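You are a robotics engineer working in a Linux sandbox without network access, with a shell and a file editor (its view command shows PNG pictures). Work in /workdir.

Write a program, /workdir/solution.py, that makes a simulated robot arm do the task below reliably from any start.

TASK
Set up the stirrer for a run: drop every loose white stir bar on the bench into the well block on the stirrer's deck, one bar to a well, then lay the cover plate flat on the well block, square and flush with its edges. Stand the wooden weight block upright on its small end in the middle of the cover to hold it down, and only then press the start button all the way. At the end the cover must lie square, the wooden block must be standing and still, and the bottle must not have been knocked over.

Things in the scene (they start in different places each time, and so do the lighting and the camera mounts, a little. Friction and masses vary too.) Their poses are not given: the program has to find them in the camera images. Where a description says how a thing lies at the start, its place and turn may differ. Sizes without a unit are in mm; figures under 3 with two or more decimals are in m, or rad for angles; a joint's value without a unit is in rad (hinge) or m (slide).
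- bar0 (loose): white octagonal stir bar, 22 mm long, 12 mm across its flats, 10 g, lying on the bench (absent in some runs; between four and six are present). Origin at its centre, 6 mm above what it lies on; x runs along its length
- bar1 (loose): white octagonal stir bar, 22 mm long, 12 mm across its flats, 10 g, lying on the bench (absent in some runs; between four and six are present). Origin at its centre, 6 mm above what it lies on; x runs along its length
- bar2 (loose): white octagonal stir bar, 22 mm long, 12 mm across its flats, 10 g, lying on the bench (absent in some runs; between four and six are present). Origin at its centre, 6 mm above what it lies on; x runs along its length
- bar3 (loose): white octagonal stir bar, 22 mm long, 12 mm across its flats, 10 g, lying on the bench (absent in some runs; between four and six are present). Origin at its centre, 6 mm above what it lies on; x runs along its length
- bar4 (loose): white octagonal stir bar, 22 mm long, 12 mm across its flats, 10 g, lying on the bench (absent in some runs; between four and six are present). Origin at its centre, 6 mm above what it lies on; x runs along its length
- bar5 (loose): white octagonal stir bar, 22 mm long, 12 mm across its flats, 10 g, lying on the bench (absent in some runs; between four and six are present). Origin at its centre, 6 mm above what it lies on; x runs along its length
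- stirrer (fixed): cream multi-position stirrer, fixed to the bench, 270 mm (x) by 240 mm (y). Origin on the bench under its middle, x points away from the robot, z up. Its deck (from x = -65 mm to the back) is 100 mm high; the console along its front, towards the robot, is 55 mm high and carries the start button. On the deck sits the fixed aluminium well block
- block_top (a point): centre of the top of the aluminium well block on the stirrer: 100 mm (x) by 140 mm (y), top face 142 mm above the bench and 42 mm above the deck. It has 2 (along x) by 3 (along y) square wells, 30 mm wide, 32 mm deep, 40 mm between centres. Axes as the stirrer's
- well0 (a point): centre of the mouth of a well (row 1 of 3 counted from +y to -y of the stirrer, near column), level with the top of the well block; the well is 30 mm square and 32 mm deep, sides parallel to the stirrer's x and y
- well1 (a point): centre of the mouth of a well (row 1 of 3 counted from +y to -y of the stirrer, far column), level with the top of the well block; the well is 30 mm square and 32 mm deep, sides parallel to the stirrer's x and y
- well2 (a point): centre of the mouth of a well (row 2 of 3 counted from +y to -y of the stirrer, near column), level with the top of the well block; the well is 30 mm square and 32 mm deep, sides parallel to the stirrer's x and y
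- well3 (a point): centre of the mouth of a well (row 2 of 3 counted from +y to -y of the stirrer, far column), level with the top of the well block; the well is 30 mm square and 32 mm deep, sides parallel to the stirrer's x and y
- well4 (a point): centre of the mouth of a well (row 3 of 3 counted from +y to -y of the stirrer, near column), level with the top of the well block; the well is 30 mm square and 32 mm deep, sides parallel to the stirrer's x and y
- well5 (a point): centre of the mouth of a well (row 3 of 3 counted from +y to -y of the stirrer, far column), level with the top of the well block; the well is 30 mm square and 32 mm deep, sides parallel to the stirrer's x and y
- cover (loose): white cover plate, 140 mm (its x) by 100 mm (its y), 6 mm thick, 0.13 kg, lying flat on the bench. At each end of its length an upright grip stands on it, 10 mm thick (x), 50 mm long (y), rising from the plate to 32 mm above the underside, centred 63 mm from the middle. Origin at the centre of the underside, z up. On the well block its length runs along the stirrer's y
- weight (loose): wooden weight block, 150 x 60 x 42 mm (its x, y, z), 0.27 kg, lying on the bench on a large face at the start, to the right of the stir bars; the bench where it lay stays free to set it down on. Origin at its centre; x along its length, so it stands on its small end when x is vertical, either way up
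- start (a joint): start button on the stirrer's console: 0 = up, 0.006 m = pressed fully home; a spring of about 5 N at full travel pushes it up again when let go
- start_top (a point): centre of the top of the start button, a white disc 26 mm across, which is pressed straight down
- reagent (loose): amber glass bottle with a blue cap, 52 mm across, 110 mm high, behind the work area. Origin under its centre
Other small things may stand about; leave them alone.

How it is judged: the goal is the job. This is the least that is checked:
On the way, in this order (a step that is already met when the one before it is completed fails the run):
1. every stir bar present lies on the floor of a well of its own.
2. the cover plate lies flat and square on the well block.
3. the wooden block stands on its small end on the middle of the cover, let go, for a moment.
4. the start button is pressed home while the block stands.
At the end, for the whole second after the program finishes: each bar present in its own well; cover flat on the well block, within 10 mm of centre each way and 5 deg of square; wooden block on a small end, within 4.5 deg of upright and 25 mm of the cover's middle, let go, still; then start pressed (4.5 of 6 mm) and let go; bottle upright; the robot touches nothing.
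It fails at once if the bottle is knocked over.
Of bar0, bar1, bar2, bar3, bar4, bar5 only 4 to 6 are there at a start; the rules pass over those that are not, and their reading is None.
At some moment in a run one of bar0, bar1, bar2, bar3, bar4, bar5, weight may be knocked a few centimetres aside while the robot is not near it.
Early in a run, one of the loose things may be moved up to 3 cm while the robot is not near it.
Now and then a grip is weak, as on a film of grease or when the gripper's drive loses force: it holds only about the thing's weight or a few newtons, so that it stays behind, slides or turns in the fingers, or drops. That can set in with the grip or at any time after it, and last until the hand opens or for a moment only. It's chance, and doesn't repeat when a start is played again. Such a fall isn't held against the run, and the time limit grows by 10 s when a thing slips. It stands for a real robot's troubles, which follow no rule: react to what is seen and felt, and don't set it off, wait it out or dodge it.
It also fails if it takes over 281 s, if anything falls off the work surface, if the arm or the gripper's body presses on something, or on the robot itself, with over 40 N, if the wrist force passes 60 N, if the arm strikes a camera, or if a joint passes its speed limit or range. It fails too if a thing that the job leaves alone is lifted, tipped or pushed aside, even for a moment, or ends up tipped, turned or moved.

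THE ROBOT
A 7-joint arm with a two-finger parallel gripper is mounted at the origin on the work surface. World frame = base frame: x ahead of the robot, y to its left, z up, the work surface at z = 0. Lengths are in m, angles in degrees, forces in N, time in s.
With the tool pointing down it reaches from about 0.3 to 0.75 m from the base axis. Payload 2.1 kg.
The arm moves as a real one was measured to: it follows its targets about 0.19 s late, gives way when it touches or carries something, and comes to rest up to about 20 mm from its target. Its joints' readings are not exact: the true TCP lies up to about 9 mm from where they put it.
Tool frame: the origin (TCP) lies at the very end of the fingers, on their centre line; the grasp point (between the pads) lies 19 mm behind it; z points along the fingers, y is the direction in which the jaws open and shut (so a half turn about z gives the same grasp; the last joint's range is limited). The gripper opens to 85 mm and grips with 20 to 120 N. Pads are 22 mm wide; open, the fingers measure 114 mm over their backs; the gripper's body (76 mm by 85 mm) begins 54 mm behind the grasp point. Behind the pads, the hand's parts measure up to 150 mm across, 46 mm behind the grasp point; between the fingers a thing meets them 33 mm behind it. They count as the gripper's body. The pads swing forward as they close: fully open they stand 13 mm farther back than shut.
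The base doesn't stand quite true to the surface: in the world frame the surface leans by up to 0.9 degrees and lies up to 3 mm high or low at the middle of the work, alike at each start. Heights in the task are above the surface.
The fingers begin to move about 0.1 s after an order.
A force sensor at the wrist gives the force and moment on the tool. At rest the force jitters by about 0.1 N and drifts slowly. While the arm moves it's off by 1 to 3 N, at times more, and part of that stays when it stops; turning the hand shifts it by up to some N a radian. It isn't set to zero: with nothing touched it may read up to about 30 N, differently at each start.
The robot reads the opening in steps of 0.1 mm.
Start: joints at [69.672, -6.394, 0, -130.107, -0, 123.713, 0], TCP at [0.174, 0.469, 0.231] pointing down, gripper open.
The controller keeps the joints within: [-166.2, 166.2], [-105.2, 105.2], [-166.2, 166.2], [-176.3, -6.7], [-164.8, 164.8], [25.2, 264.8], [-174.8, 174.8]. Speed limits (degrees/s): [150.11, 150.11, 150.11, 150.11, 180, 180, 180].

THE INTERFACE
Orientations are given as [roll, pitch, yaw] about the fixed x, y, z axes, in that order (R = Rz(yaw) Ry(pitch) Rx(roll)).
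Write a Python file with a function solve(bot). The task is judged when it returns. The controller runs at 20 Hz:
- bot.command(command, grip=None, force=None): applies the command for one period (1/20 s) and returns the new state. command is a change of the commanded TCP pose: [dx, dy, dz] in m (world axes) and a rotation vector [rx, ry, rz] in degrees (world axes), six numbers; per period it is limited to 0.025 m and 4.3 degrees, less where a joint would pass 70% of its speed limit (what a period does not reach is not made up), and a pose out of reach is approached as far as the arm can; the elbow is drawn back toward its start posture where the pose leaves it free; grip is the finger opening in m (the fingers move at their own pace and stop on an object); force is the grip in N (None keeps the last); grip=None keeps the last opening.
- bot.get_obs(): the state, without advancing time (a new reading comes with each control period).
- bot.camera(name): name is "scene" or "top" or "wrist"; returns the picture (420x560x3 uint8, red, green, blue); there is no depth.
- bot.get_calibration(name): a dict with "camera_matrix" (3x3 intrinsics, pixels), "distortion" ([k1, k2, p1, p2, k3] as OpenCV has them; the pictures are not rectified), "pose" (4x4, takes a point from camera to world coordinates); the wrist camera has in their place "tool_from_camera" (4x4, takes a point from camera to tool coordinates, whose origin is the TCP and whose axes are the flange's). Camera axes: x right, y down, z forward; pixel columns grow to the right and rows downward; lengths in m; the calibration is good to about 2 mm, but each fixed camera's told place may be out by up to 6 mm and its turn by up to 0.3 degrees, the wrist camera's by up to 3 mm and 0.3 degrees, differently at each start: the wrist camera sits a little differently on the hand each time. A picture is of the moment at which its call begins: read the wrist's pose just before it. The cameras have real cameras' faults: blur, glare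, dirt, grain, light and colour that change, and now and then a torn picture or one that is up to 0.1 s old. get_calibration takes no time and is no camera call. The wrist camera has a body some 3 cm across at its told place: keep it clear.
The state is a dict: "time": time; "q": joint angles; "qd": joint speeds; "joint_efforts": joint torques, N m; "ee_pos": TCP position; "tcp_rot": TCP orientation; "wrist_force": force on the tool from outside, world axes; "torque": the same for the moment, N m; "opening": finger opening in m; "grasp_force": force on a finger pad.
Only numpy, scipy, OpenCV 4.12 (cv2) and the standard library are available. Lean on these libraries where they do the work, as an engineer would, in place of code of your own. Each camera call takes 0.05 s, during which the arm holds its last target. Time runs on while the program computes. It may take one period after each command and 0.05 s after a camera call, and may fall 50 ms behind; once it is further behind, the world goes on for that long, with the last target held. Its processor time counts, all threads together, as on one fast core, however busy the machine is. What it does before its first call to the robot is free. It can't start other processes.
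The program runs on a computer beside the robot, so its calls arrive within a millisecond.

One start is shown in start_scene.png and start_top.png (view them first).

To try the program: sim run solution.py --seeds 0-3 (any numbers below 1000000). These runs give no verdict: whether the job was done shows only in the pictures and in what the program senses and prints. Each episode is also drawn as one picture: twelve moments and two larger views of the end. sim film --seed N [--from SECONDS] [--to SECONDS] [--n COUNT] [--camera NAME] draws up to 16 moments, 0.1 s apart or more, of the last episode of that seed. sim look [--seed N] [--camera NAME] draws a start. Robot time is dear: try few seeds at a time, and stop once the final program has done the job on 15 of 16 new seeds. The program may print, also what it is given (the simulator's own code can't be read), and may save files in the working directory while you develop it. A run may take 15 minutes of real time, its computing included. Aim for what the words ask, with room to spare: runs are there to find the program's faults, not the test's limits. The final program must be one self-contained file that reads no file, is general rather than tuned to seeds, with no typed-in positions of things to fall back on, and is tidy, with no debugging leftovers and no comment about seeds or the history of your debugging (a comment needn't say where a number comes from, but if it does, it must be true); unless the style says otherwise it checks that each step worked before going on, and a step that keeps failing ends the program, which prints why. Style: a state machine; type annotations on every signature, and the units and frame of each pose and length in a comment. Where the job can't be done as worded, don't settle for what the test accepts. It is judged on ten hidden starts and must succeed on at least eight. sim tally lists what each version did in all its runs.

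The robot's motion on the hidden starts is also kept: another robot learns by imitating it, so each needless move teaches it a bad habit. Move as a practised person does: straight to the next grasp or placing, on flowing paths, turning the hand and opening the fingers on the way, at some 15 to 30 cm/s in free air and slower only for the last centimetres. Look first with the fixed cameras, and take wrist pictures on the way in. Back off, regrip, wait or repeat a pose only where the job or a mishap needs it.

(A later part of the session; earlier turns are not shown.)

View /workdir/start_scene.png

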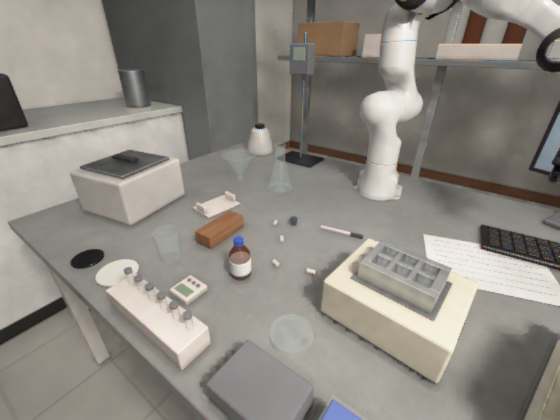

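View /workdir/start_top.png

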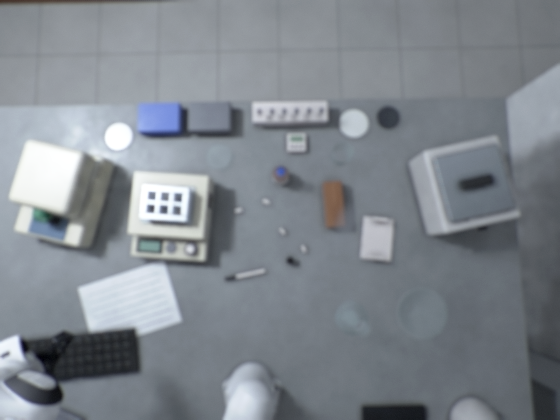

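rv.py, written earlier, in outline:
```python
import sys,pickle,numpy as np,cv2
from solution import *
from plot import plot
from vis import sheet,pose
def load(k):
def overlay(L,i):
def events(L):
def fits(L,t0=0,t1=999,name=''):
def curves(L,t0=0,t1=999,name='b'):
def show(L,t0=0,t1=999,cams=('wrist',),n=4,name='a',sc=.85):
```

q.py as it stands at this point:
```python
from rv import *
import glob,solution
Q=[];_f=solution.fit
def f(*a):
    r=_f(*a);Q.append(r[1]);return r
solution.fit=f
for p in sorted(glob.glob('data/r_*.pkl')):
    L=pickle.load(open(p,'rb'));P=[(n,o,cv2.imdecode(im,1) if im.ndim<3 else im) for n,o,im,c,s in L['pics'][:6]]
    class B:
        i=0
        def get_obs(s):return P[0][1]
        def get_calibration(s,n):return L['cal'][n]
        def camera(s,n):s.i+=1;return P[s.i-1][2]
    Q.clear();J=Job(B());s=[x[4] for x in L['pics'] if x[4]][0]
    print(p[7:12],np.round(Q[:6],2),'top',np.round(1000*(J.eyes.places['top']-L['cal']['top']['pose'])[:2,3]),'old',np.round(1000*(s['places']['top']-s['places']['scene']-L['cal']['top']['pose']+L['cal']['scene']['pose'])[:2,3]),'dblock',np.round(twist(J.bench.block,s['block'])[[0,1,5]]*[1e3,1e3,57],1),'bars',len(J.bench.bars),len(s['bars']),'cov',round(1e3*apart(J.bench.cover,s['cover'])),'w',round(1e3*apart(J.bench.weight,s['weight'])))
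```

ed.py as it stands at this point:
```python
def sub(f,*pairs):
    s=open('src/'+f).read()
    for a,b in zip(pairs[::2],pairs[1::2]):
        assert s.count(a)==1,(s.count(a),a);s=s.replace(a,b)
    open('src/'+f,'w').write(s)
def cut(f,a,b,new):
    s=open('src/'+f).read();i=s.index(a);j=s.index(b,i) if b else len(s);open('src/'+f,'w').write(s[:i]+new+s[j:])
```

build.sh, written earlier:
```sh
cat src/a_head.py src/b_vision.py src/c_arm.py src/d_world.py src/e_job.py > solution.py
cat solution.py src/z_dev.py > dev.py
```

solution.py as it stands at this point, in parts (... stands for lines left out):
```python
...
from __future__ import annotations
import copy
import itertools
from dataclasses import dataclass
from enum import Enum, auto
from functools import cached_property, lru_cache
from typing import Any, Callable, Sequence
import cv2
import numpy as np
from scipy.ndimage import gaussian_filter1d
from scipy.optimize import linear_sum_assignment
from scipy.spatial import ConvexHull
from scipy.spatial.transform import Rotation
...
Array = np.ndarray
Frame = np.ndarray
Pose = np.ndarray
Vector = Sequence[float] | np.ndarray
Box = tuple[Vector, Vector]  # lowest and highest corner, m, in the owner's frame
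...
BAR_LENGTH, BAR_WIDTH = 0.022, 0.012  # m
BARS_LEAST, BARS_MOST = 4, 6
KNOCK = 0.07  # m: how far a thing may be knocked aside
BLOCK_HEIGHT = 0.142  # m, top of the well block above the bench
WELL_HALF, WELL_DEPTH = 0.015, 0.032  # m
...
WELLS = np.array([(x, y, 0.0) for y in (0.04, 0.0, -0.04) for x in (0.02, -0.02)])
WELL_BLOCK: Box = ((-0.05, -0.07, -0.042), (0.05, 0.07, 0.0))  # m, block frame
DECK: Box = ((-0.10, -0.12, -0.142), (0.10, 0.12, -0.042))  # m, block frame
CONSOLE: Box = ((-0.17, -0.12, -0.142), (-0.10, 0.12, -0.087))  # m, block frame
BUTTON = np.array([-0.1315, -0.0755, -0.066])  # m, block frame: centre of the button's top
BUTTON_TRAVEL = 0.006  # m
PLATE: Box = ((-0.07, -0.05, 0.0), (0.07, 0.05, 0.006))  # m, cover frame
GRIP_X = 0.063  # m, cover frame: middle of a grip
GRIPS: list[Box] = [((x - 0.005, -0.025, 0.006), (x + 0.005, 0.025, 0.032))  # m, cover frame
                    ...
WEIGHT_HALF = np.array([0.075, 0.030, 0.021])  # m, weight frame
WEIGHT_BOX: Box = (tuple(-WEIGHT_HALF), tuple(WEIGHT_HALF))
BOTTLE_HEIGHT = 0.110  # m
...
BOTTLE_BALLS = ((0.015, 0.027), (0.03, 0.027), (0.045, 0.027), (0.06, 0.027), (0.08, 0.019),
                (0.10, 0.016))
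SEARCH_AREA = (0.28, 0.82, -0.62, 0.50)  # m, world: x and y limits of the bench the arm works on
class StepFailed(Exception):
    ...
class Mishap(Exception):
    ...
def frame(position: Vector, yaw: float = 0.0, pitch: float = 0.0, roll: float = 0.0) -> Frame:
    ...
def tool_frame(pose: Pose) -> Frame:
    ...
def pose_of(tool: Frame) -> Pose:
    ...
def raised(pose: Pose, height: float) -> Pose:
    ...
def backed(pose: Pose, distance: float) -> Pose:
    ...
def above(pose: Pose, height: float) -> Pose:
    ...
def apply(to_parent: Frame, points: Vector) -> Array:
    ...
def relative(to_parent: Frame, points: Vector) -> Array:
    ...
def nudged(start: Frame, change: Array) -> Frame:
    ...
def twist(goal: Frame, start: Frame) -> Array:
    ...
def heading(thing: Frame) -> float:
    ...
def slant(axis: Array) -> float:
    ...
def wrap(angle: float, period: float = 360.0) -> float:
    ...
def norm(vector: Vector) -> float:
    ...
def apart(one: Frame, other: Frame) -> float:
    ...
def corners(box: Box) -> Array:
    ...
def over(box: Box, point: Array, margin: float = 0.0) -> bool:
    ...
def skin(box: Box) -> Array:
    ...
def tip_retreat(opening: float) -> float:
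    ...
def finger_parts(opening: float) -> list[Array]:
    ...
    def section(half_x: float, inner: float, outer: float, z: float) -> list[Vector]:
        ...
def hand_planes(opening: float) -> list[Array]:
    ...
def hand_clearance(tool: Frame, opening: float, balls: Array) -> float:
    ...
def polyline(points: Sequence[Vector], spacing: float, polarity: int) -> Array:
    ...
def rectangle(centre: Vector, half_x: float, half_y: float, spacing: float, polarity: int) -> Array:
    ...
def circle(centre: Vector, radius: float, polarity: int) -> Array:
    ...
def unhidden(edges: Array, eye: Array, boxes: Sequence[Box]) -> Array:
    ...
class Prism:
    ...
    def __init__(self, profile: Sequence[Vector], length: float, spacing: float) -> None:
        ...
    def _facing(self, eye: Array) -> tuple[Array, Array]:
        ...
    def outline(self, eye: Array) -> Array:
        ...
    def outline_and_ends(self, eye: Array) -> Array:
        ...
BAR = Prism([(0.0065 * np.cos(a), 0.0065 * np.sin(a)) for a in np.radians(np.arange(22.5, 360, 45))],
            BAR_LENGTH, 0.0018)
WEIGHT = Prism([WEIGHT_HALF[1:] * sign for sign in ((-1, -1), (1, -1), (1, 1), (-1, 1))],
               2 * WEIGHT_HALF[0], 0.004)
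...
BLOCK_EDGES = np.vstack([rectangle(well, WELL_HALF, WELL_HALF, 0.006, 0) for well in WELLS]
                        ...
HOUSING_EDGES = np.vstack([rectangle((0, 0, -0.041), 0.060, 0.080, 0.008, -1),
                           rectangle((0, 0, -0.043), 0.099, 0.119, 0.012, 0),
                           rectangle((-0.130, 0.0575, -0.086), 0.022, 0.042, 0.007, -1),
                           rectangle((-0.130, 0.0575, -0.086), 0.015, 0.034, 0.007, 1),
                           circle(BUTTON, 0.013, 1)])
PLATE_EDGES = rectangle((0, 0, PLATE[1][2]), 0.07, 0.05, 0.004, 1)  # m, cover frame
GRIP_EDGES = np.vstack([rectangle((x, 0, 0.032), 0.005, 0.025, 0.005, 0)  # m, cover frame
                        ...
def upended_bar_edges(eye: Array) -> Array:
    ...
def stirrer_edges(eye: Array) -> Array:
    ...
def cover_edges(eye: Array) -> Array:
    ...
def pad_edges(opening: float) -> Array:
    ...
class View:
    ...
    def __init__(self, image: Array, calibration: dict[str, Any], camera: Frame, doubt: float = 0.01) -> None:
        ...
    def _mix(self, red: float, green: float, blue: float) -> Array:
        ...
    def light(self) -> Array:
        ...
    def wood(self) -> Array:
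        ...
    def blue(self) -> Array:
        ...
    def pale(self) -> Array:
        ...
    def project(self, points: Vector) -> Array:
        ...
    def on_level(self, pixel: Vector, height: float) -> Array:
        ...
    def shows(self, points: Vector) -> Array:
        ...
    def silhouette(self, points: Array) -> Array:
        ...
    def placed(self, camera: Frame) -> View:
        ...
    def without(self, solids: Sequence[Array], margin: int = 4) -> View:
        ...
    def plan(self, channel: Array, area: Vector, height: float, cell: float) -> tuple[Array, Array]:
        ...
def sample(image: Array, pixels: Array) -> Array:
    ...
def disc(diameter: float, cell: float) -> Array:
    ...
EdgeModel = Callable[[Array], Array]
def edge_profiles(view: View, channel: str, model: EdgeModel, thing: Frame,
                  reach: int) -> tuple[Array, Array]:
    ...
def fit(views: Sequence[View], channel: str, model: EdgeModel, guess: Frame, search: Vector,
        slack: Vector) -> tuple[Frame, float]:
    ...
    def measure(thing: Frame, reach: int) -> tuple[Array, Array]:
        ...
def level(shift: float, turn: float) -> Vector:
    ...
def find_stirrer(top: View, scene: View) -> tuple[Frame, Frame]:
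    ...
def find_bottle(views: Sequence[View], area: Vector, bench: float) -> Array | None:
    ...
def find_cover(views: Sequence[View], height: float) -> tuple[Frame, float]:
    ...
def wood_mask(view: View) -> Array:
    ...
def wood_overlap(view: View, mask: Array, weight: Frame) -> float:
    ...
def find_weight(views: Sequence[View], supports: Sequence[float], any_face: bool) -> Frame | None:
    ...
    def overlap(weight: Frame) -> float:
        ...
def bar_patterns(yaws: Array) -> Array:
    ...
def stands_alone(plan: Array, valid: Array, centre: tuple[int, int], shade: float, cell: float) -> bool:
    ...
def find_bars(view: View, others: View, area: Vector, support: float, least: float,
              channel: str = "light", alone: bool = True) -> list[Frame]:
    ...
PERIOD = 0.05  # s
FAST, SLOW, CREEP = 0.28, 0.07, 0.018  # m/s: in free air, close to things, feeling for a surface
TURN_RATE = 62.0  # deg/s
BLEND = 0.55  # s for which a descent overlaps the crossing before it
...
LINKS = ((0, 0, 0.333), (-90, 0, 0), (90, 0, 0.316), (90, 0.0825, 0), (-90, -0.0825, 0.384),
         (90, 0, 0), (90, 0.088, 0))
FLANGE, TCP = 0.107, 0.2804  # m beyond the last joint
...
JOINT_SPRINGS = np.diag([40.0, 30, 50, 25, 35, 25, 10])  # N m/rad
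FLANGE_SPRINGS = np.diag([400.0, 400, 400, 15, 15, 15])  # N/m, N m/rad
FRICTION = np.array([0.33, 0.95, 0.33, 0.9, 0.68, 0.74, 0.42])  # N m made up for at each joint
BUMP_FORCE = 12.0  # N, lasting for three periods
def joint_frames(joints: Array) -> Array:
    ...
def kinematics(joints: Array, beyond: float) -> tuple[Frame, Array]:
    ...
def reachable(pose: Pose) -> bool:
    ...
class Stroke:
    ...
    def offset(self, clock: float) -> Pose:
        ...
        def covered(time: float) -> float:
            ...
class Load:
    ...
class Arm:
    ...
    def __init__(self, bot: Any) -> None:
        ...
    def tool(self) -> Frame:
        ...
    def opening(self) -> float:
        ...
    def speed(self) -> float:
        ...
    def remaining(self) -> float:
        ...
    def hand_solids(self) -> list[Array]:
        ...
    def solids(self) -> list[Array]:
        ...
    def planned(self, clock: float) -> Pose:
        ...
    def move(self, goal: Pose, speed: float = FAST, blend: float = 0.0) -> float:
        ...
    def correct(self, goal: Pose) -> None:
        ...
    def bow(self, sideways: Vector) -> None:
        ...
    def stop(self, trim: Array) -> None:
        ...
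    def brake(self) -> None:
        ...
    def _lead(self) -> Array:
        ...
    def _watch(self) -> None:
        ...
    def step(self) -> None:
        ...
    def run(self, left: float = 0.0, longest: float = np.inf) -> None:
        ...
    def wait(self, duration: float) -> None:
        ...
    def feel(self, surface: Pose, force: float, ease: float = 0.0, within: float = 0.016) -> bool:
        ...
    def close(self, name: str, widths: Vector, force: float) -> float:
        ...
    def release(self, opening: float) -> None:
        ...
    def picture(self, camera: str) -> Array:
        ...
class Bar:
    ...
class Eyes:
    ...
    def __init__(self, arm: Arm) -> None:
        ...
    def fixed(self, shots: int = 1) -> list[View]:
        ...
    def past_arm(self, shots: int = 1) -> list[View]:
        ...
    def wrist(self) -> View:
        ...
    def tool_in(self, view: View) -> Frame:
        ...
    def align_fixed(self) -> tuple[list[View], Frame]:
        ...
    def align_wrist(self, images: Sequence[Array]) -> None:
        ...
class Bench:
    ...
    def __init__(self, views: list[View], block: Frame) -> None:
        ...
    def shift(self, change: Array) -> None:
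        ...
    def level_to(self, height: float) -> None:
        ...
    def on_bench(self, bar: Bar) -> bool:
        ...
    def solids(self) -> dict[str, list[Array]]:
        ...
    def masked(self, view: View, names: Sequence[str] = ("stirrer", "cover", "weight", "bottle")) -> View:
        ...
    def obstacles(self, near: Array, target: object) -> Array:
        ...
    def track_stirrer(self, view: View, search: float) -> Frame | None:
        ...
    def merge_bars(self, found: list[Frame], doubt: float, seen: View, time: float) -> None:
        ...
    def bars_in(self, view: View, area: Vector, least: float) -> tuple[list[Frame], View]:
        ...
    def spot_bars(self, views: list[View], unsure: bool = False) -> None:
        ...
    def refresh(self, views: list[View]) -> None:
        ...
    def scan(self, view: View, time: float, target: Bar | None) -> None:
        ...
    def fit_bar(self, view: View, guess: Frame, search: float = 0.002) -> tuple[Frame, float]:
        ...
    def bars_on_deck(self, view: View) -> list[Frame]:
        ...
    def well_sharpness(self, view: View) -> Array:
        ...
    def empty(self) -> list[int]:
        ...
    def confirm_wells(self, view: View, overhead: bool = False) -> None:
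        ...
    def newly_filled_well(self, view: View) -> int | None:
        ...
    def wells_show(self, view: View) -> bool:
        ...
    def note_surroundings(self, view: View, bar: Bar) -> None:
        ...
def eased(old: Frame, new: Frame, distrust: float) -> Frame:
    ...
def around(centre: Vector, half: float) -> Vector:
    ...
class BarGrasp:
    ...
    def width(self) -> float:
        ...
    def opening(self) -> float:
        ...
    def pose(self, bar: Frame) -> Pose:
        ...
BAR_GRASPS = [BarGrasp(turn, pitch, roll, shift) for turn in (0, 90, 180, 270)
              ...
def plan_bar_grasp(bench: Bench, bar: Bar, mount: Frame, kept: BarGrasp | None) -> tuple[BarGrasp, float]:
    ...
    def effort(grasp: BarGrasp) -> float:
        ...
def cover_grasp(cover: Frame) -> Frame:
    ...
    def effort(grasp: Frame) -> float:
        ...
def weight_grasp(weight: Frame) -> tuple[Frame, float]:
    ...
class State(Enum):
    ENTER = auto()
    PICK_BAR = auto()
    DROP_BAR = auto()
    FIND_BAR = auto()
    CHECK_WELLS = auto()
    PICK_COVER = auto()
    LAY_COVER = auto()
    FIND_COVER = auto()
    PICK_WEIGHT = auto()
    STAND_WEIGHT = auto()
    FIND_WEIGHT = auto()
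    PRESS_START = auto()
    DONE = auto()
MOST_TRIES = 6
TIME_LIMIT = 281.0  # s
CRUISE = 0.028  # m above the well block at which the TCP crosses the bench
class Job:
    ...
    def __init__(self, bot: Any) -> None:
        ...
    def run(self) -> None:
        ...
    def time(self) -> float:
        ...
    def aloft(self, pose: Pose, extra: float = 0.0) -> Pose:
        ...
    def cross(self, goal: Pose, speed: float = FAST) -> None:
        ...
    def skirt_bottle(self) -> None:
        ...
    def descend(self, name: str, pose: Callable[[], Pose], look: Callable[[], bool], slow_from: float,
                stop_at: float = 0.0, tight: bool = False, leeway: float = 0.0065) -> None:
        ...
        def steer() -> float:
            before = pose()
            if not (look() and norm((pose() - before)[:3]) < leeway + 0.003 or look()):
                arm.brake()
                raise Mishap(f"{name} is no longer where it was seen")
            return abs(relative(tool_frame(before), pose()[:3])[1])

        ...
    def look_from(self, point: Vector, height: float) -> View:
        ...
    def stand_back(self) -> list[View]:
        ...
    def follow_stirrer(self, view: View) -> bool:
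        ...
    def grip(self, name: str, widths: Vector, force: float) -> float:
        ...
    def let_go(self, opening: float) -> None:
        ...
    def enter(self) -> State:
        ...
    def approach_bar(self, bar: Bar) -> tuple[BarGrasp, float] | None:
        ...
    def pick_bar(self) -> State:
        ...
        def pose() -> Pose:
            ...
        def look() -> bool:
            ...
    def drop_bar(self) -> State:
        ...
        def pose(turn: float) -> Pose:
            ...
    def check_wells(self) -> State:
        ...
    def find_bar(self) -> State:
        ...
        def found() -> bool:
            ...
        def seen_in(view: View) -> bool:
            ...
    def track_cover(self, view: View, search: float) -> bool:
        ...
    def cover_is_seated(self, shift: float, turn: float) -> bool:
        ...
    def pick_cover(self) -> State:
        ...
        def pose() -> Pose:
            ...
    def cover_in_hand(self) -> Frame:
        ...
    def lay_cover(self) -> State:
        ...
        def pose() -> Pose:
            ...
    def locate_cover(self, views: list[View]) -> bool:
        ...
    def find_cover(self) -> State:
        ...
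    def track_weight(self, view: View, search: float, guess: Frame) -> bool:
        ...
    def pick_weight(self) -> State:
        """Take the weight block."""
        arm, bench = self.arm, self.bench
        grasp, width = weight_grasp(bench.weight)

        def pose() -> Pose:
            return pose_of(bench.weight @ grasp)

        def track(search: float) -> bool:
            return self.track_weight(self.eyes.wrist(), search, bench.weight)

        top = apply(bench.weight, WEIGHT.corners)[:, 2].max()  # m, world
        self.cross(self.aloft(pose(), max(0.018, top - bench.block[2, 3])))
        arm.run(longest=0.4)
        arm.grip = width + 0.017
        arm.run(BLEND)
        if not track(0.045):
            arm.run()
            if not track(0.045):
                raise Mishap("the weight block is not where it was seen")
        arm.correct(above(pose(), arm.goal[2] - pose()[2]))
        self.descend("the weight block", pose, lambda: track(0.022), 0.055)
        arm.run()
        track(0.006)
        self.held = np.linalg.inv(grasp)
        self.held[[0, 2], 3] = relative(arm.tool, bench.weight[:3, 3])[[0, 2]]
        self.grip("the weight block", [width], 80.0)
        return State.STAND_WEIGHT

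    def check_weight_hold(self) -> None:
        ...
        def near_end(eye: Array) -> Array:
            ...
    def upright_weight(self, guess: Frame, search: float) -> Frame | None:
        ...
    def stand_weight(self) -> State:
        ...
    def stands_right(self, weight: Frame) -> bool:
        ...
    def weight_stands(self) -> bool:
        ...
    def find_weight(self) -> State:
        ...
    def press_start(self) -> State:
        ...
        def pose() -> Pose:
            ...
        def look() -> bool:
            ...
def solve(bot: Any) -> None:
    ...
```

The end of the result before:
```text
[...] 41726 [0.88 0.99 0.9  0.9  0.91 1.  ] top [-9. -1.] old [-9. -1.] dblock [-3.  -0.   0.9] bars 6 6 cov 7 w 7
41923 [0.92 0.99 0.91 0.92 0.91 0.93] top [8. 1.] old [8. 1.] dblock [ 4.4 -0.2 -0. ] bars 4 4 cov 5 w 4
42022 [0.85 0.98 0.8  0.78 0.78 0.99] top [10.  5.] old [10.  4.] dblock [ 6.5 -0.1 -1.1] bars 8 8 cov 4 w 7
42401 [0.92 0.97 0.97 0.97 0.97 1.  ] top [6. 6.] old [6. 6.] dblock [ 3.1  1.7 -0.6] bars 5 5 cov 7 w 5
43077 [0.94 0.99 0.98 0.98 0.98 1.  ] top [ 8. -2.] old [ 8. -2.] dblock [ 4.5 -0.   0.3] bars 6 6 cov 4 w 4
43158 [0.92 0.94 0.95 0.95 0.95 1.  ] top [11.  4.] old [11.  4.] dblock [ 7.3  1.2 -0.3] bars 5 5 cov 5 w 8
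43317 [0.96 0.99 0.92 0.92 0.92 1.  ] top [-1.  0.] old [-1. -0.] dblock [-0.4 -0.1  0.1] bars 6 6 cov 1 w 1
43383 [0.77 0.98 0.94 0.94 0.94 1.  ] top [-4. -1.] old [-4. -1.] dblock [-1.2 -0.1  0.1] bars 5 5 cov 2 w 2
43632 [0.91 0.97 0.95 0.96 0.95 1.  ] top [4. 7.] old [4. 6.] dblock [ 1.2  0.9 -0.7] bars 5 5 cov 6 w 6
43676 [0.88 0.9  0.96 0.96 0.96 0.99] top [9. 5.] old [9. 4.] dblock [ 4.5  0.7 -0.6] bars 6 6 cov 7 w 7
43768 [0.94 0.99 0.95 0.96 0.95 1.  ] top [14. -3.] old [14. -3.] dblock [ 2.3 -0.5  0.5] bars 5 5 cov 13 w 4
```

```bash
cd /workdir && cat > q.py <<'E'
from rv import *
import glob
for p in sorted(glob.glob('data/r_*.pkl')):
    k=int(p[7:12]);L=load(k)
    # true places: where bars were picked
    picks=[]
    for j,(n,o,im,c,s) in enumerate(L['pics']):
        if c=='pick_bar' and n=='wrist' and o['ee_pos'][2]<.006 and all(norm(o['ee_pos']-q[1])>.03 for q in picks): picks.append((j,o['ee_pos']))
    res=[[0,0,0,0] for _ in picks]
    for j,(n,o,im,c,s) in enumerate(L['pics']):
        if c not in('drop_bar','pick_bar') or n=='wrist' and (c!='pick_bar' or o['ee_pos'][2]<.14): continue
        b=Bench.__new__(Bench);b.__dict__.update(s);b.spilt=False;b.false_bars=[]
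        if n=='wrist':
            v,_=mk(L,j);b.bars=[];b.scan(v,1.,None);f=[x.place for x in b.bars]
        else:
            a=Arm.__new__(Arm);a.state=o;f=b.bars_in(View(im,L['cal'][n],s['places'][n]).without(a.solids()),SEARCH_AREA,.03 if n=='top' else .05)[0]
        for i,(jj,q) in enumerate(picks):
            if j<jj-5:
                hit=any(norm(x[:2,3]-q[:2])<.025 for x in f);res[i][0]+=n=='top';res[i][1+['top','scene','wrist'].index(n)]+=hit
    print(k,' '.join('%d:t%d,s%d,w%d'%tuple(r) for r in res[1:]))
E
python3 q.py
```

```text
39651 1:t1,s0,w2 1:t1,s1,w0 2:t1,s0,w0
39959 0:t0,s0,w1 1:t1,s1,w1 3:t3,s0,w0 4:t4,s4,w0
40062 0:t0,s0,w3 1:t1,s0,w2 2:t2,s1,w2 2:t2,s2,w3 3:t3,s3,w2 4:t0,s1,w4
40574 1:t0,s1,w1 2:t2,s1,w2 3:t2,s3,w3 4:t0,s4,w2 5:t3,s4,w4
40648 1:t0,s1,w0 2:t1,s2,w0 3:t2,s0,w2
40697 1:t1,s1,w0 2:t2,s1,w2 3:t3,s3,w2
40961 1:t1,s0,w2 1:t1,s0,w2 2:t2,s2,w2 2:t2,s2,w1
40992 1:t1,s1,w2 1:t1,s1,w0 2:t1,s2,w5 3:t3,s2,w5 3:t2,s3,w5 4:t0,s0,w4
41049 1:t1,s1,w1 2:t2,s1,w2 3:t3,s2,w1 4:t4,s3,w2
41098 1:t1,s0,w0 1:t1,s0,w1 3:t3,s2,w2 4:t4,s3,w2
41726 1:t1,s1,w2 2:t2,s1,w3 3:t3,s3,w1 4:t4,s3,w3 5:t5,s5,w1
41923 1:t1,s1,w1 2:t2,s2,w0 3:t0,s1,w3
42022 1:t1,s0,w2 2:t2,s2,w1 3:t3,s2,w1 4:t4,s0,w0 5:t5,s5,w5
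42401 0:t0,s0,w2 2:t2,s1,w1 2:t2,s2,w1 4:t4,s4,w3
43077 1:t1,s1,w2 2:t2,s2,w2 3:t3,s3,w3 4:t4,s4,w5 5:t5,s5,w5
43158 1:t1,s1,w3 2:t2,s0,w3 2:t0,s0,w0 3:t3,s0,w2 3:t3,s0,w2
43317 1:t1,s0,w1 2:t2,s0,w1 3:t3,s3,w2 4:t4,s4,w1 5:t5,s5,w1
43383 1:t1,s1,w2 2:t2,s0,w2 3:t3,s3,w2 4:t4,s4,w2
43632 1:t1,s0,w2 2:t2,s2,w1 3:t3,s2,w2 4:t4,s4,w2
43676 0:t0,s0,w2 1:t1,s1,w1 1:t1,s1,w2 2:t2,s0,w1 3:t3,s2,w2
43768 1:t1,s0,w1 2:t2,s0,w1 3:t3,s3,w0 4:t4,s3,w0
```

```bash
cd /workdir && cat dev.py > devi.py; cat >> devi.py <<'E'

def _fail(name,n):
    f=getattr(Job,name);c=[n]
    def g(self,*a):
        r=f(self,*a)
        if c[0]>0: c[0]-=1;print('FORCE',name,r);return False
        return r
    setattr(Job,name,g)
_fail('cover_is_seated',2);_fail('stands_right',4)
E
sim run devi.py --seeds 105 | tee o.txt; cat > q.py <<E
from rv import *
L=load(40574);print(' | '.join('%.1f %s'%e for e in L['ev'] if e[0]>50));fits(L,60,200,'outline')
E
python3 q.py | grep -v track_w
```

```text
seed 105: ran (90.65 s, 1.0 s of it while the program computed)
  peaks (forces smoothed over 0.04 s; joint_speed as a share of its limit): {'wrist_N': 18.4, 'joint_speed': 0.41}
  printed:
    FORCE cover_is_seated True
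    55.3 s, LAY_COVER: the cover does not lie flush on the well block
    FORCE cover_is_seated True
    FORCE stands_right True
    FORCE stands_right True
    FORCE stands_right True
    75.4 s, PRESS_START: the weight block does not stand on the cover
    FORCE stands_right True
    81.3 s, PICK_WEIGHT: the hand ran into something
    Done: the bars are in their wells, the cover and the weight block are on, start is pressed.
    key 40574 filled 6
seed 105 drawn, picture: /workdir/pics/film_71_105.png
1 run
50.2 lay_cover | 55.0 feel True at [0.5999 0.3266 0.1502] dz 3.3 | 55.3 find_cover | 56.9 pick_cover | 59.4 lay_cover | 62.1 feel True at [0.6017 0.2003 0.1474] dz -1.9 | 62.4 pick_weight | 66.4 stand_weight | 71.4 feel True at [0.5963 0.2866 0.2123] dz -5.4 | 71.7 press_start | 75.4 find_weight | 78.4 pick_weight | 81.3 find_weight | 84.2 press_start
94 70.24 upright_weight outline [ 603.7  255.9  246.  -165.8   89.7  -78.4] d [ 5.  -9.1  4.6  1.   0.3  1.2] 0.99
98 75.19 upright_weight outline [598.2 266.2 221.9 -12.   89.5  75.7] d [-2.9  1.4  1.2 -0.1 -0.5  1.3] 0.86
100 75.29 upright_weight outline [598.3 266.3 222.1 -10.6  89.5  77.1] d [-2.8  1.4  1.4 -0.1 -0.5  1.4] 0.85
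102 75.39 upright_weight outline [598.  266.4 222.   -4.8  89.5  82.8] d [-3.1  1.5  1.2 -0.  -0.5  1.4] 0.85
108 78.39 find_weight outline [600.2 269.7 219.7 -69.7  90.    0. ] d [ -4.3   0.2   0.    0.   -0.  -10.1] 0.62
108 78.39 find_weight outline [596.7 266.3 219.7 -88.   90.    0. ] d [-7.8 -3.2  0.  -0.  -0.   1.6] 0.81
118 84.14 find_weight outline [606.1 274.4 219.7 -55.7  90.    0. ] d [ 1.7  4.8  0.  -0.  -0.   3.9] 0.56
118 84.14 find_weight outline [596.5 264.9 219.7 -88.2  90.    0. ] d [-7.9 -4.6  0.  -0.  -0.   1.4] 0.82
122 87.34 upright_weight outline [597.7 264.8 221.5  10.4  89.6  98.9] d [ 1.2 -0.2  1.8  0.1 -0.4 -0.2] 0.83
124 89.09 upright_weight outline [597.8 264.8 221.4   8.2  89.7  96.6] d [ 1.3 -0.1  1.7  0.1 -0.3 -0.2] 0.84
/workdir/q.py:2: UserWarning: Gimbal lock detected. Setting third angle to zero since it is not possible to uniquely determine all angles.
  L=load(40574);print(' | '.join('%.1f %s'%e for e in L['ev'] if e[0]>50));fits(L,60,200,'outline')
```

```bash
cd /workdir && cat > q.py <<E
from rv import *
L=load(40574);fits(L,78.4,83);show(L,78.4,82.5,name='a');curves(L,78,84)
for o in L['obs']:
    if 80.5<o[0]['time']<81.5: print('%.2f'%o[0]['time'],o[0]['ee_pos'].round(4),o[1].round(3),(o[0]['wrist_force']-L['obs'][0][0]['wrist_force']).round(1),o[0]['opening'])
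E
python3 q.py 2>/dev/null
```

View /workdir/pics/a.png

```text
109 79.64 track_weight outline_and_ends [594.6 274.1 219.8 -74.7  89.7  -9. ] d [-2.1  7.8  0.1 -0.3 -0.  22.2] 0.83
110 80.04 track_weight outline_and_ends [605.5 271.1 220.4 -79.9  89.1  -9.3] d [10.9 -3.   0.7 -0.6 -0.1 -4.8] 0.78
111 80.09 track_weight outline_and_ends [604.3 270.5 216.4 -75.5  88.7  -5.2] d [-1.2 -0.6 -4.  -0.3 -0.1  0.3] 0.77
112 80.84 track_weight outline_and_ends [602.8 263.  216.7 -76.6  88.5  10.2] d [ -1.5  -7.5   0.3  -0.1  -0.4 -16.4] 0.98
80.54 [0.6012 0.2687 0.3158] [ 0.604  0.272  0.31  18.442  0.11  -1.228] [ 1.3 -0.3  0.3] 0.059044
80.59 [0.6023 0.2698 0.3147] [ 0.604  0.272  0.307 19.13   0.112 -1.24 ] [ 0.6 -0.3  0.4] 0.059044
80.64 [0.6027 0.2702 0.3125] [ 0.604  0.272  0.303 19.517  0.112 -1.245] [ 0.1 -0.3  0.2] 0.059044
80.69 [0.6033 0.2705 0.3099] [ 0.604  0.272  0.3   19.665  0.113 -1.247] [ 0.3 -0.6  0.1] 0.059044
80.74 [0.6042 0.2709 0.307 ] [ 0.604  0.272  0.296 19.685  0.113 -1.247] [ 0.3 -0.4  0.2] 0.059044
80.79 [0.6052 0.2713 0.304 ] [ 0.604  0.272  0.293 19.685  0.113 -1.247] [ 0.7  0.3 -0.7] 0.059044
80.84 [0.606  0.272  0.3008] [ 0.604  0.272  0.289 19.685  0.113 -1.247] [ 1.4  0.3 -0.4] 0.059044
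80.94 [0.6066 0.2727 0.2942] [ 0.604  0.272  0.286 19.656  0.112 -1.247] [ 0.6 -0.5 -0.4] 0.059044
80.99 [0.6067 0.2727 0.2915] [ 0.604  0.272  0.282 19.47   0.108 -1.249] [-0.3 -1.1 11.7] 0.059044
81.04 [0.6078 0.2727 0.292 ] [ 0.604  0.272  0.279 19.011  0.098 -1.254] [0.2 0.  2.8] 0.059044
81.09 [0.6079 0.2726 0.2916] [ 0.604  0.271  0.275 18.209  0.08  -1.263] [-0.3 -0.3  7.5] 0.059044
81.14 [0.6082 0.2725 0.2915] [ 0.604  0.271  0.272 17.036  0.054 -1.276] [-0.4 -0.2  8. ] 0.059044
81.19 [0.6084 0.2725 0.2912] [ 0.604  0.27   0.269 15.513  0.019 -1.293] [-0.6 -0.2 10.5] 0.059044
81.24 [0.6088 0.2725 0.2911] [ 0.603  0.269  0.265 13.704 -0.021 -1.312] [-0.2 -0.5 12.6] 0.059044
81.29 [0.6091 0.2723 0.2908] [ 0.603  0.268  0.262 11.718 -0.065 -1.334] [ 0.  -1.  14.7] 0.059044
81.34 [0.6095 0.272  0.2907] [ 0.603  0.267  0.258  9.708 -0.11  -1.356] [-0.1 -0.4 16.7] 0.059044
81.39 [0.6099 0.2714 0.2905] [ 0.609  0.272  0.291  9.708 -0.11  -1.356] [ 0.1  0.  18.5] 0.059044
81.44 [0.6103 0.2706 0.2907] [ 0.609  0.272  0.292  9.708 -0.11  -1.356] [-0.4 -0.3 14.5] 0.059044
81.49 [0.6098 0.27   0.2903] [ 0.609  0.272  0.296  9.708 -0.11  -1.356] [ 1.  -0.2  1.4] 0.064844
```

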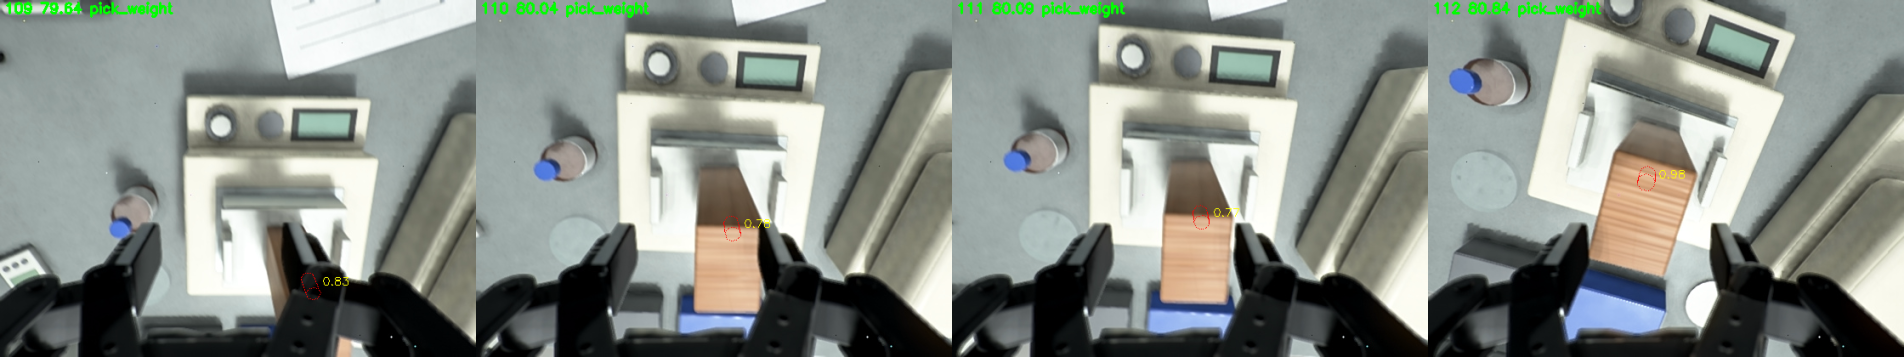

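```bash
cd /workdir && cat > e20.py <<'E'
from ed import *
sub('e_job.py',"            return abs(relative(tool_frame(before), pose()[:3])[1])\n",
"""            turn = np.radians(pose()[3] - before[3])
            return abs(relative(tool_frame(before), pose()[:3])[1]) + 0.025 * abs(turn)
""",
"""        if not track(0.045):
            arm.run()
            if not track(0.045):
""","""        search = 0.012 if slant(bench.weight[:3, 0]) < 45 else 0.045  # m; a knock would topple it if it stood
        if not track(search):
            arm.run()
            if not track(search):
""")
E
python3 e20.py; sh build.sh; awk 'length>110{print FILENAME": "FNR": "length}' solution.py; cat dev.py > devi.py; cat >> devi.py <<'E'

def _fail(name,n):
    f=getattr(Job,name);c=[n]
    def g(self,*a):
        r=f(self,*a)
        if c[0]>0: c[0]-=1;print('FORCE',name,r);return False
        return r
    setattr(Job,name,g)
_fail('stands_right',4)
E
sim run devi.py --seeds 105; cat > q.py <<E
from rv import *
L=load(40574);print(' | '.join('%.1f %s'%e for e in L['ev'] if e[0]>50));fits(L,66,200,'outline')
E
python3 q.py 2>/dev/null
```

```text
seed 105: ran (84.21 s, 0.91 s of it while the program computed)
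  peaks (forces smoothed over 0.04 s; joint_speed as a share of its limit): {'wrist_N': 12.87, 'joint_speed': 0.41}
  printed:
    FORCE stands_right True
    FORCE stands_right True
    FORCE stands_right True
    68.8 s, PRESS_START: the weight block does not stand on the cover
    FORCE stands_right True
    Done: the bars are in their wells, the cover and the weight block are on, start is pressed.
    key 40574 filled 6
seed 105 drawn, picture: /workdir/pics/film_72_105.png
1 run
50.2 lay_cover | 55.1 feel True at [0.5999 0.3264 0.1504] dz 3.3 | 55.4 pick_weight | 59.8 stand_weight | 64.8 feel True at [0.5967 0.2861 0.2123] dz -5.3 | 65.1 press_start | 68.8 find_weight | 71.8 pick_weight | 74.8 stand_weight | 76.9 feel True at [0.6013 0.261  0.2548] dz -7.0 | 77.2 press_start
87 68.58 upright_weight outline [598.4 266.6 222.  -16.7  89.6  71. ] d [-2.6  1.5  1.2 -0.1 -0.4  1.4] 0.85
89 68.67 upright_weight outline [598.3 266.6 221.9 -16.1  89.5  71.6] d [-2.6  1.5  1.1 -0.1 -0.4  1.4] 0.84
91 68.78 upright_weight outline [598.3 266.5 221.9 -12.4  89.6  75.4] d [-2.6  1.4  1.1 -0.1 -0.4  1.2] 0.85
97 71.78 find_weight outline [601.  271.3 219.7 -67.1  90.    0. ] d [-3.2  1.6  0.   0.  -0.  -7.5] 0.60
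97 71.78 find_weight outline [596.9 266.6 219.7 -87.9  90.    0. ] d [-7.4 -3.1  0.  -0.  -0.   1.7] 0.81
98 73.08 track_weight outline_and_ends [602.  263.3 219.3 -85.   89.9   0.4] d [ 5.1 -3.3 -0.3 -0.1 -0.   2.5] 1.00
99 73.12 track_weight outline_and_ends [602.8 263.  218.8 -81.7  89.8   2.8] d [ 0.8 -0.3 -0.6 -0.1 -0.   1. ] 0.98
100 73.83 track_weight outline_and_ends [603.  263.4 217.3 -72.4  88.8  14.5] d [ 0.2  0.3 -1.5 -0.9 -0.4 -2.5] 0.96
101 74.42 track_weight outline_and_ends [602.5 263.5 217.7 -69.9  88.5  17.3] d [-0.5  0.2  0.4 -0.3 -0.2 -0.3] 0.96
103 75.62 upright_weight outline [605.3 267.4 253.9  31.9  89.3 120.5] d [ 1.1  3.7  9.2  0.7  0.1 -0.5] 0.88
107 80.88 upright_weight outline [595.2 265.1 221.9  22.4  89.7 110.7] d [-5.8  0.   1.1  0.1 -0.3  0.2] 0.81
109 82.67 upright_weight outline [595.  265.1 221.6  12.7  89.7 101. ] d [-5.9  0.   0.8  0.1 -0.3  0.3] 0.81
```

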